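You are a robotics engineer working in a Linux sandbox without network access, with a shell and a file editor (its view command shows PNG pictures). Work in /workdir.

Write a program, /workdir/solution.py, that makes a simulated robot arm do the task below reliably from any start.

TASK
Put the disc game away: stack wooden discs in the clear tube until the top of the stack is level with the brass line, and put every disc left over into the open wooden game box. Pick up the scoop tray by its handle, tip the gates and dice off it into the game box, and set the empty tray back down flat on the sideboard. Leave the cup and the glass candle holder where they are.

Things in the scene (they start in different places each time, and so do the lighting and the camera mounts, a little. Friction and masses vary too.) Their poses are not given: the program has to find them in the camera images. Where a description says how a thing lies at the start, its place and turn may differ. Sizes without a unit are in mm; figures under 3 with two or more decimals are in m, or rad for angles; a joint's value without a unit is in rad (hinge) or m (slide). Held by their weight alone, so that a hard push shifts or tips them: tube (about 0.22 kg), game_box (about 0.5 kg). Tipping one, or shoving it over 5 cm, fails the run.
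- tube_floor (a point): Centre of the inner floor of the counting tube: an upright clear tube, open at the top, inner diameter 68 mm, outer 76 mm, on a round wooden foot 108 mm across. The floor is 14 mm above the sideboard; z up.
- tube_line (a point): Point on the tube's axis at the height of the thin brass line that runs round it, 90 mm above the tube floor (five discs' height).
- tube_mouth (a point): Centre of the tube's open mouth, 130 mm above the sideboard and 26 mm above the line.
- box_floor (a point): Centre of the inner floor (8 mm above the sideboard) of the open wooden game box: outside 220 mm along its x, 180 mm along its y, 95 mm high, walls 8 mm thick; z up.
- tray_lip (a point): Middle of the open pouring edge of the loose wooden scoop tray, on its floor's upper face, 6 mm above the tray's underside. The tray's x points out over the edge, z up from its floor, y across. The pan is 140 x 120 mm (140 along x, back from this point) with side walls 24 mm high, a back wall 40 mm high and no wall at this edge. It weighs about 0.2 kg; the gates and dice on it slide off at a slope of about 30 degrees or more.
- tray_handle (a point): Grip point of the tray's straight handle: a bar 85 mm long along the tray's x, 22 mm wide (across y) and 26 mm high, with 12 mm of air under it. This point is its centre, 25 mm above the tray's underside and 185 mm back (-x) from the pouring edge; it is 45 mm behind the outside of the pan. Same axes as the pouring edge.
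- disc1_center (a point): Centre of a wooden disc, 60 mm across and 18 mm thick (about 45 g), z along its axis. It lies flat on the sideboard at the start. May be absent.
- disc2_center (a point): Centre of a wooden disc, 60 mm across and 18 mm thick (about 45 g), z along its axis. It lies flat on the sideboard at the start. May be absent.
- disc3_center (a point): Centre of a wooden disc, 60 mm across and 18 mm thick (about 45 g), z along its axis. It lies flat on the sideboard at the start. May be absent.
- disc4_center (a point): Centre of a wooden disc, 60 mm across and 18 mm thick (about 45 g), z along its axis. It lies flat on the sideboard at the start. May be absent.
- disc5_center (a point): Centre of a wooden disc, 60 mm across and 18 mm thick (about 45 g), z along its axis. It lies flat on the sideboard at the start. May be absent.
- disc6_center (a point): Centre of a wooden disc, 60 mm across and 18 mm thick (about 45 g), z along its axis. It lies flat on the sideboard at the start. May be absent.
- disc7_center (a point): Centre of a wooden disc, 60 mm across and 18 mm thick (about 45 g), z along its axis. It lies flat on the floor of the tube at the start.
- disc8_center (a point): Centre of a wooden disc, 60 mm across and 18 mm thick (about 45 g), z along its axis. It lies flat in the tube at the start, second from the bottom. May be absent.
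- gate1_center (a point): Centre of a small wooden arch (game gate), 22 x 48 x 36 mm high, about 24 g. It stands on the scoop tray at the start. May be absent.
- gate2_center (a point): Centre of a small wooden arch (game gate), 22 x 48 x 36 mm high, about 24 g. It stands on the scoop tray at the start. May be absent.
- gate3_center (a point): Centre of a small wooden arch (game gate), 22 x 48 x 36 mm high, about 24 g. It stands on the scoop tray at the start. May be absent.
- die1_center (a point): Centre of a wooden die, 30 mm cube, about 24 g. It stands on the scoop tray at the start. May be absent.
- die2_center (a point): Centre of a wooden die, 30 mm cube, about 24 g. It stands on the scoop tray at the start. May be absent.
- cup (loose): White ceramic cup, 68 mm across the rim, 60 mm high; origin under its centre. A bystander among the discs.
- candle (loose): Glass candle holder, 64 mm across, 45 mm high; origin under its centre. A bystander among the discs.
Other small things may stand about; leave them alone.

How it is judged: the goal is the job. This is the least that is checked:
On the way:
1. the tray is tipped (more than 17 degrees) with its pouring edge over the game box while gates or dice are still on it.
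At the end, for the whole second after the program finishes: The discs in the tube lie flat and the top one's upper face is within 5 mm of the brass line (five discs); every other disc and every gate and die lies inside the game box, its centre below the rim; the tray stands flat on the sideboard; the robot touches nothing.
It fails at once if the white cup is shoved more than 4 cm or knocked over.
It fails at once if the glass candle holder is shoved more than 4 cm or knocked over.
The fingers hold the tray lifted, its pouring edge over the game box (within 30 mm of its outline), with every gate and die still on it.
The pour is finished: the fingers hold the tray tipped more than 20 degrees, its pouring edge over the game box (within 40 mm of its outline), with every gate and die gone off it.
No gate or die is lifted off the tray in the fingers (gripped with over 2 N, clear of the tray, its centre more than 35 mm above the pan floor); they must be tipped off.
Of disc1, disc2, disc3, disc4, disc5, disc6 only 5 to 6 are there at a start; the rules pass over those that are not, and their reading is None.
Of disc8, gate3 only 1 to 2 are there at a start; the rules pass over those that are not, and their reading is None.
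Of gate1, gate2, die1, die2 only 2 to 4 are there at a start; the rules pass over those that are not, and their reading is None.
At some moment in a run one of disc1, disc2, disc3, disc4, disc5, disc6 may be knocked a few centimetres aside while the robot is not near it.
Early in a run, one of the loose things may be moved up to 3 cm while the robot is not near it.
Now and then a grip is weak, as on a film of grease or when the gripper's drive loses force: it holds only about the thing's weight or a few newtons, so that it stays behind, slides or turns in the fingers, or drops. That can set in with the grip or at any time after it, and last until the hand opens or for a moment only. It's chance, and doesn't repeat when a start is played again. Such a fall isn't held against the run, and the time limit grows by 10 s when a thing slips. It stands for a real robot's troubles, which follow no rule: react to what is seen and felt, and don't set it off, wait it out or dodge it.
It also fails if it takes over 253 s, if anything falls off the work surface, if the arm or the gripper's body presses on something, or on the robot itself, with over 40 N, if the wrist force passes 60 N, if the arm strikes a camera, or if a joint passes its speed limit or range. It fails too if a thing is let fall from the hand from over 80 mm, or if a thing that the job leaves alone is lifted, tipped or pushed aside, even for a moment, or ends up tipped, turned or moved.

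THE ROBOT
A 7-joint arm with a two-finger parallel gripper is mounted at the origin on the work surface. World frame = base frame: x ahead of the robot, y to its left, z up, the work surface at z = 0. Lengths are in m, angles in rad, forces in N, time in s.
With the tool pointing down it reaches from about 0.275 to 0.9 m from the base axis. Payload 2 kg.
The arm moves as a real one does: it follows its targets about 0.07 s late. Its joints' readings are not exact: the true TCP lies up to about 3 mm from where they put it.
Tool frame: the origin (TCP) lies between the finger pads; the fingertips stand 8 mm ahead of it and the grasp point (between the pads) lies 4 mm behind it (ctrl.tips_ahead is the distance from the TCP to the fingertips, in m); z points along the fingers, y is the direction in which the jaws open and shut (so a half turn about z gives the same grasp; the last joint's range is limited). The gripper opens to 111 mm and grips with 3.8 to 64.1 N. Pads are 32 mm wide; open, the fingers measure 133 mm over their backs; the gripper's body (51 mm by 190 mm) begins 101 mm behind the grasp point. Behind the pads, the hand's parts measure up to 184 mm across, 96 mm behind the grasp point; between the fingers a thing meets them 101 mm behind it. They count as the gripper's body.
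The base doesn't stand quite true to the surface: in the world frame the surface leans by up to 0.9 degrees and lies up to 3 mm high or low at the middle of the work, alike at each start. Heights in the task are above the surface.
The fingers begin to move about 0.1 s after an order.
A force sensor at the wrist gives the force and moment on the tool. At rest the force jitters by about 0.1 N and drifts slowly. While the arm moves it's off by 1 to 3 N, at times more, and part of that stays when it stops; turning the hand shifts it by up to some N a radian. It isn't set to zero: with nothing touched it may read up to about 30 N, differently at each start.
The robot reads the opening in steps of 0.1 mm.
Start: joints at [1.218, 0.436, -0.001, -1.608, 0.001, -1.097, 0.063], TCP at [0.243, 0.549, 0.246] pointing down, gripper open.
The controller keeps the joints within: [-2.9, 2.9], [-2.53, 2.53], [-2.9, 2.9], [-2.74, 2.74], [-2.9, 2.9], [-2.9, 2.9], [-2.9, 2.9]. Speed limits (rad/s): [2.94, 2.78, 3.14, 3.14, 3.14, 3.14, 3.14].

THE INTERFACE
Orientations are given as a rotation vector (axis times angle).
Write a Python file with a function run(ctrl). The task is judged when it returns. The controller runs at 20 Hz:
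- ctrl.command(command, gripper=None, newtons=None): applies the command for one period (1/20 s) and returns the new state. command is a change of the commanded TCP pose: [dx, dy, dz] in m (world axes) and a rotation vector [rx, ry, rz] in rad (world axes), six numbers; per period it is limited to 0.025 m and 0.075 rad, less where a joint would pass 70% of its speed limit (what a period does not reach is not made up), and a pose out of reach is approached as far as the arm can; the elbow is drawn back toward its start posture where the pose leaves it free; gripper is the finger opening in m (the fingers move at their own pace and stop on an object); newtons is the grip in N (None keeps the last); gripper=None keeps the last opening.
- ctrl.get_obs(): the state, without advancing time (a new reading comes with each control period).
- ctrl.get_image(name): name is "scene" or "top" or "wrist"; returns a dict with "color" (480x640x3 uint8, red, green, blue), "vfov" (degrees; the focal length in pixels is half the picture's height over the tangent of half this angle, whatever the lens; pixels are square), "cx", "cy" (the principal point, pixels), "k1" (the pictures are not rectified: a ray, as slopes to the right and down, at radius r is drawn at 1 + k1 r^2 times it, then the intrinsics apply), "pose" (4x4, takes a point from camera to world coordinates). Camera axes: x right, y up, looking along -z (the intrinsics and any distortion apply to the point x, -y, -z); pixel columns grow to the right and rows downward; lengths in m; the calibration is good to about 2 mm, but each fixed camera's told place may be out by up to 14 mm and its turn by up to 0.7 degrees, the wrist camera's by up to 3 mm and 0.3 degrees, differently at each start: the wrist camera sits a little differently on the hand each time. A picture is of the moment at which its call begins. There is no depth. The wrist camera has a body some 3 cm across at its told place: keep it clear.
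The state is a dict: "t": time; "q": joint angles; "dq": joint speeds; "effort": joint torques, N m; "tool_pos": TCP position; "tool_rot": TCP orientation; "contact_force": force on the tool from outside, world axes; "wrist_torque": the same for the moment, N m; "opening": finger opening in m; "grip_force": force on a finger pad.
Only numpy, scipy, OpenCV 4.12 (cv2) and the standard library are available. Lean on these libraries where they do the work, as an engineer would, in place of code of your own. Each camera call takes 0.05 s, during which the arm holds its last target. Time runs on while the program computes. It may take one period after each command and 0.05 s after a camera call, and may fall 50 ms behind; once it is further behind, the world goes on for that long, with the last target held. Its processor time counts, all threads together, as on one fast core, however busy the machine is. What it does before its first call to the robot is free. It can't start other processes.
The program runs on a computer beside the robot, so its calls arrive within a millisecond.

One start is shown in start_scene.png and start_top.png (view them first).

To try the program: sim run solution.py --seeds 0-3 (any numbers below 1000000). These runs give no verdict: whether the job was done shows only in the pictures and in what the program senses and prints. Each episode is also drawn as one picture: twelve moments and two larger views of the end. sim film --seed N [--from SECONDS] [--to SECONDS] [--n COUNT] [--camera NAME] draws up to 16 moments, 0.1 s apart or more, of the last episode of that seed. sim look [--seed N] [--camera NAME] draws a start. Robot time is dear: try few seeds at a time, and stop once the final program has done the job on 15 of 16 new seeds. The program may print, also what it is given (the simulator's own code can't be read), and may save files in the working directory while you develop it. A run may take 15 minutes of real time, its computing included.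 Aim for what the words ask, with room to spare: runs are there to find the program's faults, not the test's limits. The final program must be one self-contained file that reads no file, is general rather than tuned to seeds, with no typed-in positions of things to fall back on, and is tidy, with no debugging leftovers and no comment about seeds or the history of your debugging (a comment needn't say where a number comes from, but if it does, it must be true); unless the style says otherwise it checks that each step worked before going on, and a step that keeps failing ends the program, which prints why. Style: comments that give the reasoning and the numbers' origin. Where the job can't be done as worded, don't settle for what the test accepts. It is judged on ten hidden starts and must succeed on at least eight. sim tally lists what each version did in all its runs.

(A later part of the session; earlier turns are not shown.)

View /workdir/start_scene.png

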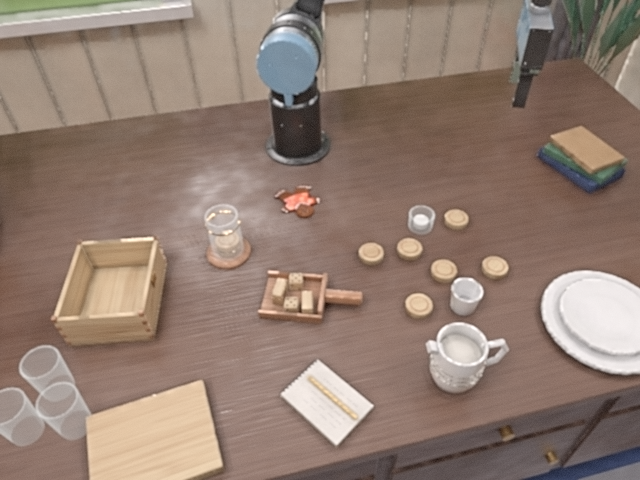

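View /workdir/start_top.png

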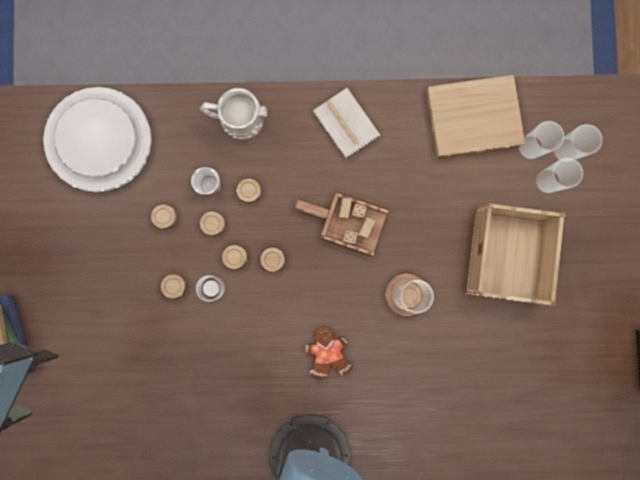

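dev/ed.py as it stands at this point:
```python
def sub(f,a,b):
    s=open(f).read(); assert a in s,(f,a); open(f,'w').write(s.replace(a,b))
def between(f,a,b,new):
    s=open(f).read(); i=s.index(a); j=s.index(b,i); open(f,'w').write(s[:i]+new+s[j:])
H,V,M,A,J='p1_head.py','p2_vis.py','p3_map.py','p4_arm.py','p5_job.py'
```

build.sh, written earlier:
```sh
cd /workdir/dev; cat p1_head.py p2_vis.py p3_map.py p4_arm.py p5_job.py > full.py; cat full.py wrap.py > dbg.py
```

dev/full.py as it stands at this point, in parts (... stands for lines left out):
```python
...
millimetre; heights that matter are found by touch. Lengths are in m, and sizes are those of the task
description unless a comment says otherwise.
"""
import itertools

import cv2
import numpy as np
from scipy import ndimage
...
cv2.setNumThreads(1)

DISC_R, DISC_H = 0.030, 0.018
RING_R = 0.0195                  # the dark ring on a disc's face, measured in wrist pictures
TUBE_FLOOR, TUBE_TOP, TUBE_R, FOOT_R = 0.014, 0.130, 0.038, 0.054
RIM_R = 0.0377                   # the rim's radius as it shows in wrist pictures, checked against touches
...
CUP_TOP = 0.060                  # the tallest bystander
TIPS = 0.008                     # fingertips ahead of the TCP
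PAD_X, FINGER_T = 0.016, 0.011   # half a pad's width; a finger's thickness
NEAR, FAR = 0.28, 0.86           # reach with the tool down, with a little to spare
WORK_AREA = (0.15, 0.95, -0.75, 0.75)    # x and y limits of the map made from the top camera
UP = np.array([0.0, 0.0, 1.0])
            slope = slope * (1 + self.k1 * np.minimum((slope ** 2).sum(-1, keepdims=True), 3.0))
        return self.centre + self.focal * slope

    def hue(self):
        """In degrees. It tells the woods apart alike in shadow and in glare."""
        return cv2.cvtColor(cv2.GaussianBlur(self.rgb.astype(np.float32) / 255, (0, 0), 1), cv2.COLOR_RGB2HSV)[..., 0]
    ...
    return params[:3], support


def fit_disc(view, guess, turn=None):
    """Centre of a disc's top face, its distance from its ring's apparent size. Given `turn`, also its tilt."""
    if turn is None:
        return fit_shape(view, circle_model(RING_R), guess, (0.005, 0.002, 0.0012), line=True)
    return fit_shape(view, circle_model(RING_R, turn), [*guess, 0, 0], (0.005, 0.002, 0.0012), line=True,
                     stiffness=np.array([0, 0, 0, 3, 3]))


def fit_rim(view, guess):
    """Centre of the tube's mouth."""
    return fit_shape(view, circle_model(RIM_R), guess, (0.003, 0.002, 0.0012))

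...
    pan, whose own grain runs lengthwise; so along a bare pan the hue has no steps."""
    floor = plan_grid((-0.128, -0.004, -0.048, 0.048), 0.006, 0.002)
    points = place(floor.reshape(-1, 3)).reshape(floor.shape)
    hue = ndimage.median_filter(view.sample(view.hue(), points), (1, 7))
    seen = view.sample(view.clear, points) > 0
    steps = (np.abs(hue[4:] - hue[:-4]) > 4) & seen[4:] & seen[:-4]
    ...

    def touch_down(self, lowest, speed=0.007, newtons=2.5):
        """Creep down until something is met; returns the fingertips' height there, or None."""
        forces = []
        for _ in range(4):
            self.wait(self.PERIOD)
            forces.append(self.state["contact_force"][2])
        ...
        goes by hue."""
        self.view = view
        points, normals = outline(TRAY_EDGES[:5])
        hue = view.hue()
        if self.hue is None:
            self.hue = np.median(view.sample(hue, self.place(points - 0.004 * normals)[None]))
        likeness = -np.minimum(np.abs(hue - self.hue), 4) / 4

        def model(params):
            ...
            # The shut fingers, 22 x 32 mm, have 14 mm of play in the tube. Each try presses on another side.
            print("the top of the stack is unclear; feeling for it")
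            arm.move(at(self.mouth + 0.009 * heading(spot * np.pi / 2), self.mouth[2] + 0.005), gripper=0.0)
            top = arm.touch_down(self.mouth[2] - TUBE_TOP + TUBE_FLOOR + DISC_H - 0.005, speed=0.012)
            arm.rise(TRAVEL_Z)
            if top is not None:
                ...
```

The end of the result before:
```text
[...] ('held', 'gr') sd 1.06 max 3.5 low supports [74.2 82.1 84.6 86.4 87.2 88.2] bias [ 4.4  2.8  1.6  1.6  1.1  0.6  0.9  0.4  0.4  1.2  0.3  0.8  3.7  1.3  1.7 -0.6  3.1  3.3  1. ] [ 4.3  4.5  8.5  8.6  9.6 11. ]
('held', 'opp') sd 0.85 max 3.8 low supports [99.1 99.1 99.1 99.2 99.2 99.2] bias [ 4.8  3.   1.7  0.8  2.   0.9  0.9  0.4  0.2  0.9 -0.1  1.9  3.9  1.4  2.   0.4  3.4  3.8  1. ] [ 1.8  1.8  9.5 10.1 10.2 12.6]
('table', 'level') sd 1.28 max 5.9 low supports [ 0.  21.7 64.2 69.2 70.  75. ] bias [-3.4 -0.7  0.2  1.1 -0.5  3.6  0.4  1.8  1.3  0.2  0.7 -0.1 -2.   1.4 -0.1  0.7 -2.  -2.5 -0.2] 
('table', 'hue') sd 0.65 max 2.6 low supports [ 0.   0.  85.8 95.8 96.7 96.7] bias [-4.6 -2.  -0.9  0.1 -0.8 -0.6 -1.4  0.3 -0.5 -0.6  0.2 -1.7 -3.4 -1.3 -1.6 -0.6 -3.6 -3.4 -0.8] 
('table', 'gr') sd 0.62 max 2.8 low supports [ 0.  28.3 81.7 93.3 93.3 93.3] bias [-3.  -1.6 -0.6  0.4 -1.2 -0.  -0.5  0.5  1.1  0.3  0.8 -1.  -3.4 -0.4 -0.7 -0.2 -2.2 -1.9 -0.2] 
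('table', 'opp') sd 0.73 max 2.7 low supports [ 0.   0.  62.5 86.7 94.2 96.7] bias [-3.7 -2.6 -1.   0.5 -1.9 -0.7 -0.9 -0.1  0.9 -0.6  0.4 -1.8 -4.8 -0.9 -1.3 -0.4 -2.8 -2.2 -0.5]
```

```bash
cd /workdir/dev; python3 - <<'E'
from ed import *
sub(H,"RING_R = 0.0195                  # the dark ring on a disc's face, measured in wrist pictures","RING_R = 0.0194                  # the reddish ring on a disc's upper face, measured in wrist pictures")
sub(H,"import itertools\n","import itertools\nfrom functools import cached_property\n")
sub(H,"NEAR, FAR = 0.28, 0.86           # reach with the tool down, with a little to spare","NEAR, FAR = 0.27, 0.86           # reach with the tool down")
sub(V,"    def hue(self):","    @cached_property\n    def hue(self):")
sub(V,"view.hue()","view.hue")
sub(J,"        hue = view.hue()\n","")
sub(J,"view.sample(hue, self.place","view.sample(view.hue, self.place")
sub(J,"np.abs(hue - self.hue)","np.abs(view.hue - self.hue)")
between(V,"def fit_disc","def fit_rim",'''def fit_disc(view, guess, turn=None):
    """Centre of a disc's top face, its distance from its ring's apparent size. Given `turn`, also its tilt."""
    # In brightness the grain can be as dark as the ring; in hue only the ring shows.
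    search = dict(spans=(0.005, 0.002, 0.0012), line=True, picture=0.03 * view.hue)
    if turn is None:
        return fit_shape(view, circle_model(RING_R), guess, **search)
    return fit_shape(view, circle_model(RING_R, turn), [*guess, 0, 0], stiffness=np.array([0, 0, 0, 3, 3]), **search)


''')
sub(A,'''        forces = []
''','''        # At 7 mm/s a touch peaks at about 15 N, but at over three times that close to the base.
        speed *= np.clip((np.hypot(*self.tip[:2]) / 0.43) ** 2, 0.35, 1.0)
        forces = []
''')
sub(J,"DISC_H - 0.005, speed=0.012)","DISC_H - 0.005, speed=0.010)")
sub(J,"the pan's","the pan's")
E
sh build.sh
cat > strip.py <<'E'
import re
out=[]
for l in open('full.py'):
    m=re.match(r"(\s*)log\('\w+', (arm\.touch_down\(.*\)), \w+\)\n",l)
    if m: out.append(m[1]+m[2]+'\n')
    elif not re.match(r"\s*log\(",l): out.append(l)
open('../solution.py','w').write(''.join(out))
E
python3 strip.py; cat ../solution.py | sed -n 1,420p
```

```bash
cd /workdir; sed -n '421,$p' solution.py; awk 'length>120{print FILENAME": "FNR}' solution.py
```

```text
"""Put the disc game away: fill the tube to its line, box the spare discs, empty the tray into the box.

The top camera finds things roughly; the wrist camera then fits their known shapes to a fraction of a
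millimetre; heights that matter are found by touch. Lengths are in m, and sizes are those of the task
description unless a comment says otherwise.
"""
import itertools
from functools import cached_property

import cv2
import numpy as np
from scipy import ndimage
from scipy.optimize import least_squares
from scipy.spatial.transform import Rotation

cv2.setNumThreads(1)

DISC_R, DISC_H = 0.030, 0.018
RING_R = 0.0194                  # the reddish ring on a disc's upper face, measured in wrist pictures
TUBE_FLOOR, TUBE_TOP, TUBE_R, FOOT_R = 0.014, 0.130, 0.038, 0.054
RIM_R = 0.0377                   # the rim's radius as it shows in wrist pictures, checked against touches
FULL_STACK = 5
BOX_X, BOX_Y, BOX_TOP, BOX_WALL = 0.110, 0.090, 0.095, 0.008      # x and y are half sizes; the floor is a wall thick
PAN_L, PAN_Y, HANDLE_Y, HANDLE_END = 0.140, 0.060, 0.011, 0.2275  # tray frame: origin under the pouring edge
CUP_TOP = 0.060                  # the tallest bystander
TIPS = 0.008                     # fingertips ahead of the TCP
PAD_X, FINGER_T = 0.016, 0.011   # half a pad's width; a finger's thickness
NEAR, FAR = 0.27, 0.86           # reach with the tool down
WORK_AREA = (0.15, 0.95, -0.75, 0.75)    # x and y limits of the map made from the top camera
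UP = np.array([0.0, 0.0, 1.0])


class Failure(Exception):
    """A step kept failing, or it isn't safe to go on."""


def wrap(angle):
    return (angle + np.pi) % (2 * np.pi) - np.pi


def heading(yaw):
    return np.array([np.cos(yaw), np.sin(yaw), 0.0])


def at(xy, z):
    return np.array([xy[0], xy[1], z])


def apart(a, b):
    """Horizontal distance."""
    return float(np.hypot(a[0] - b[0], a[1] - b[1]))


def bearing(p):
    return float(np.arctan2(p[1], p[0]))


def tool_down(yaw, lean=0.0):
    """Tool x (the camera's side) along yaw; a positive lean swings the fingertips toward that side."""
    return Rotation.from_euler("ZXY", [yaw, np.pi, lean])


def hand_boxes(opening):
    """Two fingers and the body as (low, high) corners in the tool frame."""
    inner, outer = opening / 2, opening / 2 + FINGER_T
    return [((-PAD_X, inner, -0.100), (PAD_X, outer, TIPS)),
            ((-PAD_X, -outer, -0.100), (PAD_X, -inner, TIPS)),
            ((-0.026, -0.095, -0.165), (0.026, 0.095, -0.100))]


# ---------------------------------------------------------------------------------------------- vision

class View:
    """One picture with its camera model. Given the robot's state, it masks out the hand."""

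    def __init__(self, image, state=None, shift=(0.0, 0.0, 0.0)):
        self.rgb = image["color"]
        self.focal = self.rgb.shape[0] / 2 / np.tan(np.radians(image["vfov"]) / 2)
        self.centre = np.array([image["cx"], image["cy"]])
        self.k1 = image["k1"]
        pose = np.asarray(image["pose"])
        self.axes = pose[:3, :3] * [1, -1, -1]
        self.origin = pose[:3, 3] + shift
        # In log brightness an edge is as strong in shadow as in full light.
        self.level = np.log(self.rgb[..., :2].astype(np.float32).mean(2) + 8)
        self.clear = np.zeros(self.level.shape, np.uint8)
        self.clear[2:-2, 2:-2] = 1
        if state is not None:
            self.tool_pos, self.tool_rot = np.array(state["tool_pos"]), Rotation.from_rotvec(state["tool_rot"])
            # The fingers get room for the camera's mounting error. The body looks slimmer than its stated size.
            for (low, high), margin in zip(hand_boxes(state["opening"]), (0.003, 0.003, -0.003)):
                corners = np.array(list(itertools.product(*zip(np.subtract(low, margin), np.add(high, margin)))))
                pixels = self.project(self.tool_pos + self.tool_rot.apply(corners), lens=False)
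                cv2.fillConvexPoly(self.clear, cv2.convexHull(pixels.astype(np.int32)), 0)

    def project(self, points, lens=True):
        local = (points - self.origin) @ self.axes
        slope = local[..., :2] / local[..., 2:]
        if lens:
            slope = slope * (1 + self.k1 * np.minimum((slope ** 2).sum(-1, keepdims=True), 3.0))
        return self.centre + self.focal * slope

    @cached_property
    def hue(self):
        """In degrees. It tells the woods apart alike in shadow and in glare."""
        return cv2.cvtColor(cv2.GaussianBlur(self.rgb.astype(np.float32) / 255, (0, 0), 1), cv2.COLOR_RGB2HSV)[..., 0]

    def sample(self, picture, points):
        """Values of a picture at a 2-D array of world points."""
        return cv2.remap(picture, self.project(points).astype(np.float32), None, cv2.INTER_LINEAR,
                         borderMode=cv2.BORDER_REPLICATE)


def plan_grid(area, z, step):
    """World points of a horizontal plane: rows run along x, columns along y."""
    x, y = np.meshgrid(np.arange(area[0], area[1], step), np.arange(area[2], area[3], step), indexing="ij")
    return np.dstack([x, y, np.full_like(x, z)])


def around(p, half):
    return p[0] - half, p[0] + half, p[1] - half, p[1] + half


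def edge_field(view, grid):
    """Brightness gradient along the grid's rows and columns, saturated so that all clear edges count alike."""
    level = cv2.GaussianBlur(view.sample(view.level, grid), (0, 0), 0.8)
    du, dv = np.gradient(level)
    scale = view.sample(view.clear, grid) / (np.hypot(du, dv) + 0.04)
    return du * scale, dv * scale


def circle_score(view, grid, radius):
    """For each grid point, how well it centres a circle that is bright inside (at most 1)."""
    step = grid[1, 0, 0] - grid[0, 0, 0]
    n = int(radius / step) + 3
    u, v = np.mgrid[-n:n + 1, -n:n + 1].astype(np.float32)
    r = np.hypot(u, v) + 1e-6
    band = np.exp(-0.5 * ((r - radius / step) / 0.7) ** 2)
    band /= band.sum()
    du, dv = edge_field(view, grid)
    return -(cv2.filter2D(du, -1, band * u / r, borderType=cv2.BORDER_CONSTANT)
             + cv2.filter2D(dv, -1, band * v / r, borderType=cv2.BORDER_CONSTANT))


def find_circles(view, area):
    """Centres of disc-sized bright circles at the height of a disc's top face."""
    grid = plan_grid(area, DISC_H, 0.002)
    score = circle_score(view, grid, DISC_R)
    return list(grid[(score == ndimage.maximum_filter(score, 25)) & (score > 0.55)])


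def is_wooden(view, centre):
    """Wood is warm in colour; china, wax and glass are grey."""
    red, green, blue = view.sample(view.rgb, plan_grid(around(centre, 0.02), DISC_H, 0.002)).mean((0, 1))
    return (red - blue) / (red + green + blue) > 0.06


def pale_wood(view, grid):
    """Where the grid shows the yellowish wood of the pieces (hue 29 to 45 degrees; the sideboard's is under 21)."""
    hsv = cv2.cvtColor(view.sample(view.rgb, grid).astype(np.float32) / 255, cv2.COLOR_RGB2HSV)
    return ndimage.binary_opening(cv2.inRange(hsv, (28, 0.17, 0.55), (50, 0.6, 1.0)) > 0, iterations=2)


def find_tube(view, area):
    """The tube's place (xy), from the circles of its foot and its rim."""
    step = 0.002
    foot = circle_score(view, plan_grid(area, TUBE_FLOOR - 0.003, step), FOOT_R)
    grid = plan_grid(area, TUBE_TOP, step)
    # A fixed camera's pose error moves the two circles against each other by up to a grid step.
    score = foot + ndimage.maximum_filter(circle_score(view, grid, TUBE_R), 3)
    best = np.unravel_index(score.argmax(), score.shape)
    return grid[best][:2], float(score[best]) / 2


# Outlines are straight edges (x0, y0, x1, y1, z), running anticlockwise so the bright thing is to their left.
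BOX_EDGES = [(-BOX_X, -BOX_Y, BOX_X, -BOX_Y, BOX_TOP), (BOX_X, -BOX_Y, BOX_X, BOX_Y, BOX_TOP),
             (BOX_X, BOX_Y, -BOX_X, BOX_Y, BOX_TOP), (-BOX_X, BOX_Y, -BOX_X, -BOX_Y, BOX_TOP)]
TRAY_EDGES = [(-PAN_L, -PAN_Y, 0, -PAN_Y, 0.024), (0, PAN_Y, -PAN_L, PAN_Y, 0.024),
              (0, -0.052, 0, 0.052, 0.006),
              (-PAN_L, 0.056, -PAN_L, HANDLE_Y, 0.040), (-PAN_L, -HANDLE_Y, -PAN_L, -0.056, 0.040),
              (-HANDLE_END, -HANDLE_Y, -PAN_L, -HANDLE_Y, 0.038), (-PAN_L, HANDLE_Y, -HANDLE_END, HANDLE_Y, 0.038),
              (-HANDLE_END, HANDLE_Y, -HANDLE_END, -HANDLE_Y, 0.038)]


def outline(edges, spacing=0.004):
    """Points along the edges and their outward normals."""
    points, normals = [], []
    for x0, y0, x1, y1, z in edges:
        start, run = np.array([x0, y0, z]), np.array([x1 - x0, y1 - y0, 0.0])
        length = np.linalg.norm(run)
        for s in np.arange(spacing / 2, length, spacing):
            points.append(start + run * s / length)
            normals.append(np.cross(run, UP) / length)
    return np.array(points), np.array(normals)


def find_outline(view, edges, area, yaws):
    """Best (x, y, yaw) of an outline whose origin is within the area and within reach, and its score."""
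    step = 0.003
    points, normals = outline(edges, 0.008)
    pad = int(np.linalg.norm(points[:, :2], axis=1).max() / step) + 2
    wide = np.add(area, np.array([-1, 1, -1, 1]) * pad * step)
    fields = {z: edge_field(view, plan_grid(wide, z, step)) for z in set(points[:, 2])}
    grid = plan_grid(wide, 0.0, step)[pad:-pad, pad:-pad]
    rows, cols = grid.shape[:2]
    reachable = np.linalg.norm(grid, axis=2) < FAR
    best = (-np.inf, None)
    for yaw in yaws:
        turn = Rotation.from_euler("z", yaw)
        cells = np.rint(turn.apply(points)[:, :2] / step).astype(int) + pad
        score = np.zeros((rows, cols), np.float32)
        for (i, j), z, normal in zip(cells, points[:, 2], turn.apply(normals)):
            for field, share in zip(fields[z], normal[:2]):
                score = cv2.scaleAdd(field[i:i + rows, j:j + cols], -share / len(points), score)
        _, top, _, (j, i) = cv2.minMaxLoc(score * reachable)
        if top > best[0]:
            best = (top, np.array([*grid[i, j, :2], yaw]))
    return best[1], best[0]


def fit_shape(view, model, start, spans, line=False, stiffness=0.0, picture=None):
    """Fit model(parameters) -> (points, outward normals) to bright-inside edges, or to a dark line.

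    Each pass searches +-span along the normals. stiffness (pixels per unit) ties parameters that the picture
    hardly fixes to their start. Returns the parameters and the share of visible points that lie on the fit.
    """
    params = np.array(start, float)
    for span in spans:
        points, normals = model(params)
        step = 0.00025
        offsets = np.arange(-span - 0.002, span + 0.002, step)
        probes = points[:, None] + offsets[None, :, None] * normals[:, None]
        profile = view.sample(view.level if picture is None else picture, probes)
        if line:
            response = ndimage.gaussian_filter1d(profile, 4, axis=1, order=2) * 16
        else:
            response = -ndimage.gaussian_filter1d(profile, 2.5, axis=1, order=1) * 2.5
        response[:, np.abs(offsets) > span] = 0
        peak = response.argmax(1)
        index = np.arange(len(points))
        visible = view.sample(view.clear, probes).all(1)
        use = visible & (response[index, peak] > 0.012)
        if use.sum() < 12:
            return params, 0.0
        target = view.project(probes[index, peak])[use]
        along = (view.project(points + 0.001 * np.cross(normals, face_of(normals))) - view.project(points))[use]
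        across = along[:, ::-1] * [1, -1] / np.linalg.norm(along, axis=1, keepdims=True)

        def misses(p):
            return ((view.project(model(p)[0][use]) - target) * across).sum(1)

        params = least_squares(lambda p: np.r_[misses(p), stiffness * (p - start)], params, loss="cauchy",
                               f_scale=max(0.4, 250 * span), x_scale="jac", max_nfev=15).x
    return params, float((np.abs(misses(params)) < 0.9).sum() / max(visible.sum(), len(points) / 2))


def face_of(normals):
    """The unit vector square to a flat shape's normals."""
    return np.linalg.svd(normals, full_matrices=False)[2][2]


def circle_model(radius, turn=Rotation.identity()):
    """Parameters: centre, and optionally a small tilt about the x and y axes of `turn`."""
    angle = np.linspace(0, 2 * np.pi, 120, endpoint=False)
    spokes = np.c_[np.cos(angle), np.sin(angle), 0 * angle]

    def model(p):
        normals = (turn * Rotation.from_rotvec([*p[3:], 0]) if len(p) > 3 else turn).apply(spokes)
        return p[:3] + radius * normals, normals
    return model


def fit_outline(view, edges, pose, z=0.0):
    """Refine (x, y, yaw) of a thing standing on the sideboard at about height z."""
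    points, normals = outline(edges)

    def model(p):
        turn = Rotation.from_euler("z", p[2])
        return turn.apply(points) + [p[0], p[1], p[3]], turn.apply(normals)
    params, support = fit_shape(view, model, [*pose, z], (0.005, 0.003, 0.0015), stiffness=np.array([0, 0, 0, 300]))
    return params[:3], support


def fit_disc(view, guess, turn=None):
    """Centre of a disc's top face, its distance from its ring's apparent size. Given `turn`, also its tilt."""
    # In brightness the grain can be as dark as the ring; in hue only the ring shows.
    search = dict(spans=(0.005, 0.002, 0.0012), line=True, picture=0.03 * view.hue)
    if turn is None:
        return fit_shape(view, circle_model(RING_R), guess, **search)
    return fit_shape(view, circle_model(RING_R, turn), [*guess, 0, 0], stiffness=np.array([0, 0, 0, 3, 3]), **search)


def fit_rim(view, guess):
    """Centre of the tube's mouth."""
    return fit_shape(view, circle_model(RIM_R), guess, (0.003, 0.002, 0.0012))


def count_stack(view, mouth):
    """Number of discs in the tube, from the top one's distance. None unless its ring is seen round and level."""
    floor = mouth[2] - TUBE_TOP + TUBE_FLOOR
    fits = [fit_disc(view, at(mouth, floor + n * DISC_H)) for n in (1, 3, 5)]
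    face, support = max(fits, key=lambda fit: fit[1])
    height = (face[2] - floor) / DISC_H
    return round(height) if support > 0.7 and abs(height - round(height)) < 0.3 else None


def pan_is_empty(view, place):
    """place() takes points of the tray to the world. Gates and dice are 6 to 18 degrees yellower in hue than the
    pan, whose own grain runs lengthwise; so along a bare pan the hue has no steps."""
    floor = plan_grid((-0.128, -0.004, -0.048, 0.048), 0.006, 0.002)
    points = place(floor.reshape(-1, 3)).reshape(floor.shape)
    hue = ndimage.median_filter(view.sample(view.hue, points), (1, 7))
    seen = view.sample(view.clear, points) > 0
    steps = (np.abs(hue[4:] - hue[:-4]) > 4) & seen[4:] & seen[:-4]
    return steps.sum() < 15


# ---------------------------------------------------------------------------------------------- clearance

def in_frame(points, pose):
    """World points as seen from a thing at (x, y, yaw)."""
    x, y = points[..., 0] - pose[0], points[..., 1] - pose[1]
    cos, sin = np.cos(pose[2]), np.sin(pose[2])
    return x * cos + y * sin, y * cos - x * sin


def from_frame(local, pose):
    return at(pose, 0.0) + Rotation.from_euler("z", pose[2]).apply(local)


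def on_box(points, box, margin=0.0):
    x, y = in_frame(points, box)
    return (np.abs(x) < BOX_X + margin) & (np.abs(y) < BOX_Y + margin)


def on_pan(points, tray, margin=0.0):
    x, y = in_frame(points, tray)
    return (x < margin) & (x > -PAN_L - margin) & (np.abs(y) < PAN_Y + margin)


def on_handle(points, tray, margin=0.0):
    x, y = in_frame(points, tray)
    return (x < -PAN_L) & (x > -HANDLE_END - margin) & (np.abs(y) < HANDLE_Y + margin)


class Clutter:
    """Heights of what stands on the sideboard, from the top camera, for keeping the hand clear of it."""

    STEP = 0.003

    def __init__(self, view, discs, tube, box, tray):
        self.grid = grid = plan_grid(WORK_AREA, DISC_H, self.STEP)
        # Things stand out from the median of the 0.2 m round them; stains and shadows mostly don't.
        level = cv2.GaussianBlur(view.sample(view.level, grid), (0, 0), 0.8)
        background = cv2.medianBlur((level * 45).astype(np.uint8), 67) / 45
        found = (level - background > 0.22) | (level - background < -0.55)
        known = self.near(tube, FOOT_R + 0.012) | on_box(grid, box, 0.035)
        known |= on_pan(grid, tray, 0.010) | on_handle(grid, tray, 0.010)
        for disc in discs:
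            known |= self.near(disc, DISC_R + 0.009)
        found = ndimage.binary_fill_holes(ndimage.binary_opening(found & ~known))
        # Of the glass candle holder only the wax may show, so blobs of that size are grown to a cup's width.
        _, _, stats, middles = cv2.connectedComponentsWithStats(found.astype(np.uint8))
        for cells, (j, i) in zip(stats[1:, cv2.CC_STAT_AREA], middles[1:]):
            if 0.0006 < cells * self.STEP ** 2 < 0.004:
                found |= self.near(grid[int(round(i)), int(round(j))], 0.035)
        self.height = found * CUP_TOP
        self.height[self.near(tube, FOOT_R)] = TUBE_FLOOR
        for disc in discs:
            self.height[self.near(disc, DISC_R)] = DISC_H
        self.height[on_pan(grid, tray) | on_handle(grid, tray)] = 0.042     # a gate on the pan
        self.height[on_box(grid, box)] = BOX_TOP
        self.height[self.near(tube, TUBE_R)] = TUBE_TOP

    def near(self, p, radius):
        return np.hypot(self.grid[..., 0] - p[0], self.grid[..., 1] - p[1]) < radius

    def columns(self, p, skip):
        """Outline points of the things within 0.2 m of p, apart from the `skip` cells, up to their tops."""
        height = np.where(self.near(p, 0.2) & ~skip, self.height, 0.0)
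        edge = height > ndimage.minimum_filter(height, 3)
        tops = np.c_[self.grid[edge][:, :2], height[edge]]
        return np.vstack([tops * [1, 1, share] for share in (1.0, 0.6, 0.25)])


def clearance(points, pos, rot, opening):
    """Least distance from the hand, at this pose, to the points."""
    local = rot.inv().apply(np.subtract(points, pos))
    gaps = [np.linalg.norm(local - np.clip(local, low, high), axis=1) for low, high in hand_boxes(opening)]
    return float(np.min(gaps, initial=1.0))


# ---------------------------------------------------------------------------------------------- motion

class Arm:
    """Keeps the commanded pose as fingertip position, yaw and lean, and moves it smoothly."""

    PERIOD = 0.05
    # The arm rings at about 1.5 Hz. Averaging a move over one such period (13 steps) leaves it unexcited.
    SHAPER = np.convolve(np.ones(13) / 13, np.ones(3) / 3)

    def __init__(self, ctrl):
        self.ctrl = ctrl
        self.state = ctrl.get_obs()
        self.rot = Rotation.from_rotvec(self.state["tool_rot"])
        self.pos = np.array(self.state["tool_pos"])
        self.tip, self.yaw, self.lean = self.felt_tip(), bearing(self.rot.apply([1, 0, 0])), 0.0

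    def felt_tip(self):
        return self.state["tool_pos"] + Rotation.from_rotvec(self.state["tool_rot"]).apply([0, 0, TIPS])

    def step(self, tip, yaw, lean, **gripper):
        rot = tool_down(yaw, lean)
        pos = tip - rot.apply([0, 0, TIPS])
        self.state = self.ctrl.command(np.r_[pos - self.pos, (rot * self.rot.inv()).as_rotvec()], **gripper)
        self.pos, self.rot, self.tip, self.yaw, self.lean = pos, rot, np.array(tip), yaw, lean

    def wait(self, seconds, **gripper):
        for _ in range(round(seconds / self.PERIOD)):
            self.step(self.tip, self.yaw, self.lean, **gripper)
```

```text

    def follow(self, path, seconds, abort=None, **gripper):
        """Run along path(0..1) -> (tip, yaw, lean). Returns False if abort() stopped it."""
        steps = max(1, int(np.ceil(seconds / self.PERIOD)))
        for s in np.cumsum(np.convolve(np.ones(steps) / steps, self.SHAPER)):
            self.step(*path(s), **gripper)
            if abort is not None and abort():
                return False
        return True

    def move(self, tip, yaw=None, lean=None, speed=0.35, abort=None, **gripper):
        start = np.r_[self.tip, self.yaw, self.lean]
        change = np.r_[tip, self.yaw if yaw is None else yaw, self.lean if lean is None else lean] - start

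        def path(s):
            pose = start + s * change
            return pose[:3], pose[3], pose[4]
        # The last joint has to make the hand's turn and undo the base's.
        twist = change[3] - wrap(bearing(tip) - bearing(self.tip))
        seconds = max(np.linalg.norm(change[:3]) / speed, np.linalg.norm(change[3:]) / 1.15, abs(twist) / 1.2)
        return self.follow(path, seconds, abort, **gripper)

    def rise(self, z, **options):
        return self.move(at(self.tip, z), **options)

    def settle(self):
        """Let the arm come to rest, and make up any part of a move that the controller cut off."""
        for _ in range(3):
            self.wait(0.2)
            rot = Rotation.from_rotvec(self.state["tool_rot"])
            offset, twist = self.pos - self.state["tool_pos"], (self.rot * rot.inv()).as_rotvec()
            if np.linalg.norm(offset) < 0.004 and np.linalg.norm(twist) < 0.015:
                return
            for _ in range(14):
                self.state = self.ctrl.command(np.r_[offset, twist] / 14)
        raise Failure(f"the arm does not reach {self.tip.round(3)}")

    def pushed(self, newtons):
        """A test that is true once the force on the tool differs by this much from what it is now."""
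        rest = np.array(self.state["contact_force"])
        return lambda: np.linalg.norm(self.state["contact_force"] - rest) > newtons

    def touch_down(self, lowest, speed=0.007, newtons=2.5):
        """Creep down until something is met; returns the fingertips' height there, or None."""
        # At 7 mm/s a touch peaks at about 15 N, but at over three times that close to the base.
        speed *= np.clip((np.hypot(*self.tip[:2]) / 0.43) ** 2, 0.35, 1.0)
        forces = []
        for _ in range(4):
            self.wait(self.PERIOD)
            forces.append(self.state["contact_force"][2])
        rest = np.mean(forces[1:])
        for count in itertools.count(1):
            self.step(self.tip - UP * speed * self.PERIOD * min(count / 4, 1), self.yaw, self.lean)
            if self.state["contact_force"][2] - rest > newtons:
                height = self.felt_tip()[2]
                self.step(at(self.tip, height + 0.0003), self.yaw, self.lean)
                return height
            if self.tip[2] < lowest:
                return None

    def nudge(self, change, seconds=0.3):
        """A move of a few millimetres, too small to make the arm ring."""
        start, steps = self.tip, round(seconds / self.PERIOD)
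        for i in range(1, steps + 1):
            self.step(start + change * i / steps, self.yaw, self.lean)

    def grip(self, newtons):
        """Close until the fingers stop; returns the opening."""
        self.wait(0.3, gripper=0.0, newtons=newtons)
        for _ in range(30):
            before = self.state["opening"]
            self.wait(0.1)
            if abs(self.state["opening"] - before) < 0.0002:
                break
        return self.state["opening"]

    def look(self):
        self.settle()
        self.state = self.ctrl.get_obs()
        return View(self.ctrl.get_image("wrist"), self.state)


# ---------------------------------------------------------------------------------------------- the job

TRAVEL_Z = 0.175         # fingertip height at which a held disc clears the tube by 30 mm
CAMERA_AHEAD = 0.069     # the wrist camera's offset along tool x
DISC_OPENING = 0.076     # 8 mm of air on each side of a disc
HANDLE_OPENING = 0.046
TRAY_CARRY_Z = 0.170     # the tray's underside, 40 mm over the tube
TRAY_HANGING_Z = TUBE_TOP + 0.185 + 0.010
TIME_LIMIT = 253.0
DISC_GRIP, TRAY_GRIP = 25.0, 64.0
TRIES = 4

# The fingers don't fit into the tube beside a disc: they stop on the rim, and the disc falls the rest. Pinched by
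# its top 8 mm it falls 71 mm onto a stack of two. Onto a single disc even the shallowest level pinch would leave
# over 80 mm, so that one is picked with the hand leaning 30 degrees. With the hand upright again its low edge
# hangs 26 mm into the tube, 73 mm above the disc below.
LEVEL_PINCH = (0.0, 0.008)                # lean, and depth of the fingertips below the disc's top face
SLANT_PINCH = (np.radians(30), 0.005)
MAX_FALL = 0.079

POUR_ANGLES = np.radians([50, 62])    # things slide from about 30 degrees; steeper if some stay on


def fall_height(held, stack):
    """How far a held disc falls onto the stack when let go with the fingertips 1 mm over the rim."""
    return TUBE_TOP + 0.001 - held[1] - TUBE_FLOOR - stack * DISC_H


class HeldTray:
    """The tray's pose in the fingers: it can turn down about the jaws' axis (sag) and slide a little."""

    def __init__(self, hold):
        self.hold = hold                                          # the fingertips' place in the tray's frame
        self.pivot = at(hold, (max(hold[2], 0.012) + 0.038) / 2)  # middle of the pads' patch on the handle
        self.sag, self.shift = 0.0, np.zeros(3)
        self.camera_error = None      # the shift seen just after gripping is the camera's, not the tray's
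        self.view = self.hue = None

    def from_tips(self, points, sag, shift):
        """Points of the tray, measured from the fingertips of an upright hand at yaw 0."""
        return Rotation.from_euler("y", sag).apply(points - self.pivot) + self.pivot - self.hold + shift

    def lip(self, sag=None):
        return self.from_tips(np.zeros(3), self.sag if sag is None else sag, self.shift - self.camera_error)

    def place(self, points, params=None):
        """Points of the tray in the world, as of the last picture."""
        sag, shift = (self.sag, self.shift) if params is None else (params[0], params[1:])
        upright = self.view.tool_rot * tool_down(0).inv()
        return self.view.tool_pos + upright.apply(self.from_tips(points, sag, shift) - UP * TIPS)

    def update(self, view):
        """Fit the pan's outline; False if it isn't seen. A tipped pan may be darker than the sideboard, so this
        goes by hue."""
        self.view = view
        points, normals = outline(TRAY_EDGES[:5])
        if self.hue is None:
            self.hue = np.median(view.sample(view.hue, self.place(points - 0.004 * normals)[None]))
        likeness = -np.minimum(np.abs(view.hue - self.hue), 4) / 4

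        def model(params):
            base, moved = np.split(self.place(np.r_[points, points + normals], params), 2)
            return base, moved - base

        def contrast(params):
            base, outward = model(params)
            probes = base[:, None] + np.array([-0.003, 0.003])[None, :, None] * outward[:, None]
            seen = view.sample(view.clear, probes).all(1)
            inside, outside = view.sample(likeness, probes)[seen].T
            return (inside - outside).sum() / (seen.sum() + 10)

        starts = [np.r_[sag, self.shift + [x, 0, z]] for sag in np.radians(np.arange(0, 91, 3))
                  for x, z in ((0, 0), (0, -0.008), (0.008, 0), (-0.008, 0))]
        fits = [fit_shape(view, model, start, (0.004, 0.002), stiffness=np.array([0, 500, 200, 800]), picture=likeness)
                for start in (np.r_[self.sag, self.shift], max(starts, key=contrast))]
        scores = [contrast(params) for params, _ in fits]
        best = int(scores[1] > scores[0] + 0.08)      # the last pose stands unless another is clearly better
        if scores[best] < 0.25:
            return False
        self.sag, self.shift = fits[best][0][0], fits[best][0][1:]
        if self.camera_error is None:
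            self.camera_error = self.shift
        return True


class Job:
    def __init__(self, ctrl):
        self.ctrl = ctrl
        self.arm = Arm(ctrl)
        self.start = self.arm.tip, self.arm.yaw, 0.0
        self.touches = []            # places where the sideboard's height was felt
        self.top_shift = np.zeros(3)
        self.stack = 0
        self.boxed = 0

    def run(self):
        self.survey()
        clutter = self.clear_discs()
        self.empty_tray(clutter)
        self.final_check()

    def ground(self, p):
        """The sideboard's height: a plane through the touches so far, kept level where they don't tell."""
        rows = [[1, t[0] - p[0], t[1] - p[1]] for t in self.touches] + [[0.01, 0, 0], [0, 0.05, 0], [0, 0, 0.05]]
        return np.linalg.lstsq(np.array(rows), np.array([t[2] for t in self.touches] + [0, 0, 0]), rcond=None)[0][0]

    def top_view(self):
        return View(self.ctrl.get_image("top"), shift=self.top_shift)

    # ------------------------------------------------------------------ finding things

    def survey(self):
        top = self.first_top = self.top_view()
        self.mouth = at(find_tube(top, WORK_AREA)[0], TUBE_TOP)
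        self.box, box_score = find_outline(top, BOX_EDGES, WORK_AREA, np.radians(np.arange(-90, 90, 3)))
        self.tray, tray_score = find_outline(top, TRAY_EDGES, WORK_AREA, np.radians(np.arange(-180, 180, 4)))
        if min(box_score, tray_score) < 0.45:
            raise Failure("the top camera does not show both the box and the tray")
        total = len(self.loose_discs(top))
        rough_tube, rough_box = self.mouth.copy(), self.box.copy()
        self.arm.rise(0.25)
        self.stack = self.count_tube()
        self.locate_box()
        # Where the wrist camera found these two tells the top camera's error, unless one was moved meanwhile.
        shifts = [at(self.mouth - rough_tube, 0.0), at(self.box - rough_box, 0.0)]
        self.top_shift = shifts[0] if apart(*shifts) < 0.015 else min(shifts, key=np.linalg.norm)
        top.origin += self.top_shift
        self.tray[:2] += self.top_shift[:2]
        print(f"{self.stack} discs in the tube, {total} on the sideboard")

    def loose_discs(self, top):
        """Discs on the sideboard. One that has dropped on the pan will be poured into the box with the rest."""
        return [p for p in find_circles(top, WORK_AREA) if is_wooden(top, p) and apart(p, self.mouth) > 0.06
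                and not on_box(p, self.box, 0.02) and not on_pan(p, self.tray)]

    def locate_tube(self):
        """Look straight down the tube, where its place hardly depends on its distance. Updates self.mouth."""
        yaw = bearing(self.mouth)
        for _ in range(TRIES):
            self.arm.move(at(self.mouth - (CAMERA_AHEAD + 0.004) * heading(yaw), TRAVEL_Z), yaw, 0.0)
            view = self.arm.look()
            rough, score = find_tube(view, around(self.mouth, 0.11))
            mouth, support = fit_rim(view, at(rough, self.mouth[2]))
            if score > 0.3 and support > 0.6 and abs(mouth[2] - TUBE_TOP) < 0.015:
                centred = apart(mouth, self.mouth) < 0.018
                self.mouth = mouth
                if centred:
                    return view
            elif score > 0.3:
                self.mouth[:2] = rough
        raise Failure("the tube's rim can't be made out")

    def count_tube(self):
        """Number of discs in the tube, by sight; if that is unclear, by pressing the top disc down."""
        arm = self.arm
        for spot in range(TRIES):
            count = count_stack(self.locate_tube(), self.mouth)
            if count is not None:
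                return count
            # The shut fingers, 22 x 32 mm, have 14 mm of play in the tube. Each try presses on another side.
            print("the top of the stack is unclear; feeling for it")
            arm.move(at(self.mouth + 0.009 * heading(spot * np.pi / 2), self.mouth[2] + 0.005), gripper=0.0)
            top = arm.touch_down(self.mouth[2] - TUBE_TOP + TUBE_FLOOR + DISC_H - 0.005, speed=0.010)
            arm.rise(TRAVEL_Z)
            if top is not None:
                height = (top - self.ground(self.mouth) - TUBE_FLOOR) / DISC_H
                if abs(height - round(height)) < 0.2 and self.stack <= round(height) <= max(self.stack + 1, 2):
                    return round(height)
        raise Failure("the top disc in the tube does not lie flat")

    def locate(self, name, edges, pose, stand):
        """Refine a thing's (x, y, yaw) with the wrist camera; stand(pose) gives the tip and yaw to look from."""
        for _ in range(TRIES):
            self.arm.move(*stand(pose), 0.0, gripper=0.11)
            view = self.arm.look()
            rough, _ = find_outline(view, edges, around(pose, 0.06), pose[2] + np.radians(np.arange(-20, 21, 2)))
            found, support = fit_outline(view, edges, rough, self.ground(pose))
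            if support > 0.55 and apart(found, pose) < 0.02:
                return found, view
            pose = rough
        raise Failure(f"the {name} can't be made out")

    def locate_box(self):
        def stand(box):
            return at(box - 0.085 * heading(box[2]), 0.21), box[2]
        self.box, _ = self.locate("box", BOX_EDGES, self.box, stand)

    def locate_tray(self):
        def stand(tray):
            return from_frame([-0.185, 0, TRAVEL_Z], tray), bearing(tray) + wrap(tray[2] - bearing(tray))
        self.tray, view = self.locate("tray", TRAY_EDGES, self.tray, stand)
        return view

    def overview(self):
        """Loose discs and clutter, seen with the arm over the box, where it hides neither."""
        if apart(self.arm.tip, self.box) > 0.1:
            self.arm.move(at(self.box - 0.06 * heading(bearing(self.box)), 0.2), lean=0.0)
        top = self.top_view()
        discs = self.loose_discs(top)
        return discs, Clutter(top, discs, self.mouth, self.box, self.tray)

    # ------------------------------------------------------------------ discs

    def clear_discs(self):
        """Move discs until none is left on the sideboard; returns the clutter that remains."""
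        misses = 0
        while True:
            to_tube = self.stack < FULL_STACK
            if not to_tube:
                self.locate_box()
            discs, clutter = self.overview()
            if not discs:
                return clutter
            pinch = SLANT_PINCH if self.stack < 2 else LEVEL_PINCH
            picked = self.pick_disc(*self.choose_disc(discs, clutter, pinch), pinch)
            if picked is not None:
                source, ringed = picked
                # A disc that has fallen face down shows no ring to aim by, so it is taken as one of the spares.
                if to_tube and (ringed or len(discs) <= FULL_STACK - self.stack):
                    placed = self.drop_in_tube(source)
< truncated lines 303-309 >
...misses == TRIES:
                raise Failure(f"{TRIES} tries in a row at moving a disc went wrong")

    def choose_disc(self, discs, clutter, pinch):
        """The disc and yaw that leave the hand most room; of those with plenty, the least turn of the wrist."""
        lean, depth = pinch
        # Leaning with the fingertips outward would straighten the wrist, so a leaning hand is turned sideways.
        turns = np.radians([-110, -95, -80, 80, 95, 110] if lean else np.arange(-100, 101, 10))
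        options = []
        for disc in discs:
            if NEAR < np.hypot(*disc[:2]) < FAR:
                points = clutter.columns(disc, clutter.near(disc, DISC_R + 0.004))
                for turn in turns:
                    rot = tool_down(bearing(disc) + turn, lean)
                    room = clearance(points, at(disc, 0.004) - rot.apply([0, 0, TIPS]), rot, DISC_OPENING)
                    options.append((min(room, 0.03) - 0.003 * abs(turn) - 0.003 * apart(disc, self.mouth),
                                    room, disc, bearing(disc) + turn))
        if not options:
            raise Failure("the discs that are left lie out of reach")
        _, room, disc, yaw = max(options, key=lambda option: option[0])
        if room < 0.004:
            raise Failure("there is no room for the fingers round any disc that is left")
        return disc, yaw

    def pick_disc(self, disc, yaw, pinch):
        """Lift a disc. Returns the pose it was gripped in and whether it shows its ring, or None with an empty hand."""
        arm = self.arm
        lean, depth = pinch
        arm.move(at(disc, TRAVEL_Z), yaw, lean, gripper=DISC_OPENING)
        arm.rise(0.075)
        view = arm.look()
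        seen = sorted(find_circles(view, around(disc, 0.13)), key=lambda p: apart(p, disc))
        if not seen or apart(seen[0], disc) > 0.02 or any(
                clearance([p], seen[0], tool_down(yaw), DISC_OPENING) < DISC_R + 0.002 for p in seen[1:]):
            print("the discs are no longer where they were; looking again")
            arm.rise(TRAVEL_Z)
            return None
        face, support = fit_disc(view, seen[0] + UP * self.ground(disc))
        ringed = support > 0.6
        if not ringed:
            face = seen[0] + UP * self.ground(disc)

        floor = face[2] - DISC_H
        if floor > self.ground(disc) + 0.009:      # it has fallen on top of something, so sight must do
            arm.move(face - UP * depth, speed=0.05, abort=arm.pushed(6))
        else:
            floor = self.feel_floor(at(face, floor))
            if floor is None:
                print("the fingers did not meet the sideboard beside the disc")
                arm.rise(TRAVEL_Z)
                return None
            arm.nudge(UP * (floor + DISC_H - depth - arm.tip[2]), 0.4)
        arm.wait(0.15)
        arm.grip(DISC_GRIP)
        source = arm.tip, yaw, lean
        if self.holds_disc():
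            arm.rise(TRAVEL_Z, abort=lambda: not self.holds_disc())
        if self.holds_disc() and arm.state["grip_force"] > 0.7 * DISC_GRIP:
            return source, ringed
        if self.holds_disc():
            print("the grip on the disc is weak; putting it back")
            self.put_back(source)
        else:
            print("the disc did not come up in the fingers")
            arm.wait(0.6, gripper=DISC_OPENING)
            arm.rise(TRAVEL_Z)
        return None

    def feel_floor(self, seen):
        """Touch the sideboard at the point `seen`; its height, or None if it isn't about there."""
        arm = self.arm
        corner = PAD_X * np.sin(arm.lean)       # a leaning finger lands on its corner
        if not arm.move(seen + UP * (corner + 0.008), abort=arm.pushed(12)):
            return None
        height = arm.touch_down(seen[2] + corner - 0.009)
        if height is None or height - corner > seen[2] + 0.007:
            return None
        self.touches.append(at(seen, height - corner))
        return height - corner

    def holds_disc(self):
        return abs(self.arm.state["opening"] - 2 * DISC_R) < 0.004

    def disc_in_hand(self, view, lean):
        """The held disc's centre in the tool frame and how far it hangs below the fingertips; None if it has turned."""
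        turn = view.tool_rot * tool_down(0, lean).inv()
        guess = view.tool_pos + view.tool_rot.apply([0, 0, 0.002])
        params, support = max((fit_disc(view, guess + view.tool_rot.apply([x, 0, 0]), turn) for x in (-0.004, 0.004)),
                              key=lambda fit: fit[1])
        axis = view.tool_rot.inv().apply((turn * Rotation.from_rotvec([*params[3:], 0])).apply(UP))
        face = view.tool_rot.inv().apply(params[:3] - view.tool_pos)
        if support < 0.6 or np.linalg.norm(params[3:]) > 0.25:
            return None
        centre = face - axis * DISC_H / 2
        return centre, centre[2] - TIPS + DISC_R * np.hypot(*axis[:2]) + DISC_H / 2 * abs(axis[2])

    def drop_in_tube(self, source):
        arm = self.arm
        view = self.locate_tube()
        if not self.holds_disc():
            print("the disc slipped out on the way to the tube")
            self.stack = self.count_tube()
            return False
        held = self.disc_in_hand(view, lean=source[2])
        if held is None or fall_height(held, self.stack) > MAX_FALL:
            print("the disc has moved in the fingers; putting it back")
            self.put_back(source)
            return False
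        # Rim and disc are measured in one picture, so the camera's mounting error drops out.
        centre, hang = held
        tip = self.mouth - arm.rot.apply(centre - [0, 0, TIPS])
        arm.move(at(tip, self.mouth[2] + hang + 0.005))
        arm.wait(0.15)
        arm.nudge(at(arm.tip - arm.felt_tip(), 0.0), 0.1)
        rim = arm.touch_down(self.mouth[2] - 0.010)
        if not self.holds_disc():
            # The fingers have shut and may be inside the tube: they must come out before they open.
            print("the disc slipped out over the tube")
        elif rim is None or rim > self.mouth[2] + 0.0075:
            print("the disc did not go into the tube's mouth; putting it back")
            arm.rise(TRAVEL_Z)
            self.put_back(source)
            return False
        else:
            self.touches.append(at(self.mouth, rim - TUBE_TOP))
            arm.nudge(UP * 0.001, 0.15)       # or the opening fingers would drag the tube
            arm.wait(0.15)
            arm.wait(0.5, gripper=0.068)
        arm.rise(self.mouth[2] + 0.025)
        before, self.stack = self.stack, self.count_tube()
        print(f"{self.stack} discs in the tube")
        return self.stack > before

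    def put_back(self, source):
        arm = self.arm
        tip, yaw, lean = source
        arm.move(at(tip, TRAVEL_Z), yaw, lean)
        if arm.rise(tip[2] + 0.028, abort=arm.pushed(12)):
            arm.touch_down(tip[2] - 0.003, speed=0.010)
        arm.wait(0.4, gripper=DISC_OPENING)
        arm.rise(TRAVEL_Z)

    def lay_in_box(self):
        # Three places on the floor, 14 mm or more from each other and from the walls.
        x, y = [(-0.056, 0.018), (0.056, 0.018), (0.0, -0.030)][self.boxed % 3]
        arm = self.arm
        spot = from_frame([x, y, self.ground(self.box) + BOX_WALL], self.box)
        arm.move(at(spot, TRAVEL_Z), self.box[2], 0.0)
        if not self.holds_disc():
            print("the disc slipped out on the way to the box")
            return False
        # The creep starts high enough for a disc that has turned in the fingers, or for another one lying there.
        if arm.rise(spot[2] + 0.036, abort=arm.pushed(12)):
            arm.touch_down(spot[2] + 0.002, speed=0.012)
        arm.wait(0.4, gripper=0.070)
        arm.rise(TRAVEL_Z)
        self.boxed += 1
        print(f"{self.boxed} discs in the box")
        return True

    # ------------------------------------------------------------------ tray

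    def empty_tray(self, clutter):
        for attempt in itertools.count():
            view = self.locate_tray()
            stands = at(self.tray * 0, self.ground(self.tray))
            if attempt and pan_is_empty(view, lambda points: from_frame(points, self.tray) + stands):
                print("the tray is empty and stands on the sideboard")
                return
            if attempt == TRIES or self.arm.state["t"] > TIME_LIMIT - 35:
                raise Failure("the tray could not be emptied")
            if self.lift_tray(clutter):
                self.pour()
                if not self.set_tray_down():
                    self.refind_tray()

    def refind_tray(self):
        """After a drop the tray may lie anywhere; from its start pose the arm hides none of the work."""
        print("the tray slipped out of the fingers; looking for it")
        self.arm.rise(self.start[0][2] + 0.03)
        self.arm.move(*self.start)
        self.tray, score = find_outline(self.top_view(), TRAY_EDGES, WORK_AREA, np.radians(np.arange(-180, 180, 4)))
        if score < 0.45 or on_box(self.tray, self.box):
            raise Failure("the dropped tray does not lie flat on the sideboard")

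    def lift_tray(self, clutter):
        """Grip the handle and lift it a little, to see that the tray comes up level."""
        arm = self.arm
        points = clutter.columns(from_frame([-0.185, 0, 0], self.tray),
                                 on_pan(clutter.grid, self.tray, 0.02) | on_handle(clutter.grid, self.tray, 0.02))
        # Fingertip places on the tray. Deep and near the pan is firmest; shallow lifts the hand's body over the tube.
        holds = [np.array([x, 0, z]) for z in (0.010, 0.018, 0.027) for x in (-0.166, -0.180, -0.195)]
        rooms = [clearance(points, from_frame(hold + UP * TIPS, self.tray), arm.rot, HANDLE_OPENING) for hold in holds]
        best = np.argmax(np.minimum(rooms, 0.012) - 0.0002 * np.arange(len(holds)))
        if rooms[best] < 0.003:
            raise Failure("there is no room for the hand at the tray's handle")
        self.held = HeldTray(holds[best])
        self.home = from_frame(holds[best], self.tray) + UP * self.ground(self.tray), arm.yaw
        arm.move(at(self.home[0], 0.07), gripper=HANDLE_OPENING)
        if not arm.move(self.home[0], abort=arm.pushed(8)):
            print("the hand met something on the way to the handle")
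            arm.rise(TRAVEL_Z)
            return False
        arm.wait(0.2)
        arm.grip(TRAY_GRIP)
        if self.holds_handle():
            arm.rise(arm.tip[2] + 0.02)
            if (self.held.update(arm.look()) and self.held.sag < np.radians(5) and self.holds_handle()
                    and arm.state["grip_force"] > 0.7 * TRAY_GRIP):
                return True
            arm.touch_down(self.home[0][2], speed=0.012, newtons=12.0)
        print("the grip on the tray is not firm; gripping again")
        arm.wait(0.4, gripper=HANDLE_OPENING)
        arm.rise(TRAVEL_Z)
        return False

    def holds_handle(self):
        return abs(self.arm.state["opening"] - 2 * HANDLE_Y) < 0.004

    def pour(self):
        arm, held = self.arm, self.held
        # Pour across the box's width, from the side that needs the least turn: the pan has 40 mm to each side.
        # The edge stays 28 mm short of the middle, since the pieces fly on.
        yaw = arm.yaw + min((wrap(self.box[2] + side * np.pi / 2 - arm.yaw) for side in (1, -1)), key=abs)
        edge = at(self.box, self.ground(self.box)) - 0.028 * heading(yaw)

        def pose(tilt):
            # The edge sinks only as fast as the tray's underside rises clear of the box's wall and the tube.
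            lip = edge + UP * np.interp(tilt, np.radians([5, 32]), [TRAY_CARRY_Z, BOX_TOP - 0.005])
            return lip - Rotation.from_euler("ZY", [yaw, tilt - held.sag]).apply(held.lip()), yaw, held.sag - tilt

        arm.rise(pose(0)[0][2], speed=0.25)
        arm.move(pose(0)[0], yaw, speed=0.25)
        for steepest in POUR_ANGLES:
            held.update(arm.look())
            if not self.holds_handle():
                return
            if steepest > POUR_ANGLES[0] and (held.sag > np.radians(35) or pan_is_empty(held.view, held.place)):
                return
            first = min(max(held.sag, 0.0), steepest)
            if np.linalg.norm(pose(first)[0] - arm.tip) > 0.003:
                arm.move(*pose(first), speed=0.2)
            arm.follow(lambda s: pose(first + s * (steepest - first)), (steepest - first) / 0.4)
            arm.wait(0.7)
            # Draw the edge straight up out of the box, so high that even a tray hanging from its handle is clear.
            arm.rise(TRAY_HANGING_Z)
            arm.move(arm.tip, yaw, 0.0)

    def set_tray_down(self):
        """Land the edge where it was. False if the tray was lost from the fingers before that."""
        arm, held = self.arm, self.held
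        tip, yaw = self.home
        turn = Rotation.from_euler("z", yaw)
        landing = at(self.tray, self.ground(self.tray)) - turn.apply(held.lip())
        if self.holds_handle():
            arm.move(at(landing, max(arm.tip[2], landing[2] + TRAY_CARRY_Z)), yaw, 0.0, speed=0.25)
            # A tray that turned on the way hangs lower than reckoned.
            held.update(arm.look())
            landing = at(self.tray, self.ground(self.tray)) - turn.apply(held.lip())
        if self.holds_handle() and arm.move(landing + UP * 0.012, speed=0.2, abort=arm.pushed(15)):
            arm.touch_down(max(landing[2] - 0.012, tip[2] - 0.004))
            if held.sag > np.radians(2.5):
                # Swinging the handle down about the edge turns the tray level in the fingers.
                edge = arm.tip + turn.apply(held.lip())
                arm.follow(lambda s: (edge + UP * 0.006 * s - turn.apply(held.lip(held.sag * (1 - s))), yaw, 0.0),
                           0.5 + held.sag / 0.4, abort=arm.pushed(25))
                arm.touch_down(tip[2] - 0.004, newtons=8.0)
        kept = self.holds_handle()
        arm.wait(0.5, gripper=HANDLE_OPENING)
        arm.rise(max(arm.tip[2], TRAVEL_Z))
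        return kept

    def final_check(self):
        count = self.count_tube()
        discs, _ = self.overview()
        if count != FULL_STACK or discs:
            raise Failure(f"{count} discs are in the tube and {len(discs)} still lie on the sideboard")
        grid = plan_grid(WORK_AREA, DISC_H, 0.002)
        new = pale_wood(self.top_view(), grid) & ~ndimage.binary_dilation(pale_wood(self.first_top, grid), iterations=12)
        new &= ~on_box(grid, self.box, 0.04) & (np.linalg.norm(grid[..., :2] - self.mouth[:2], axis=2) > 0.07)
        new &= np.linalg.norm(grid[..., :2] - self.tray[:2], axis=2) < 0.5
        if new.sum() * 0.002 ** 2 > 0.0003:
            raise Failure(f"a piece seems to lie outside the box, near {np.median(grid[new], axis=0)[:2].round(2)}")
        print("done")


def run(ctrl):
    try:
        Job(ctrl).run()
    except Failure as failure:
        print(f"stopped: {failure}")
solution.py: 1007
```

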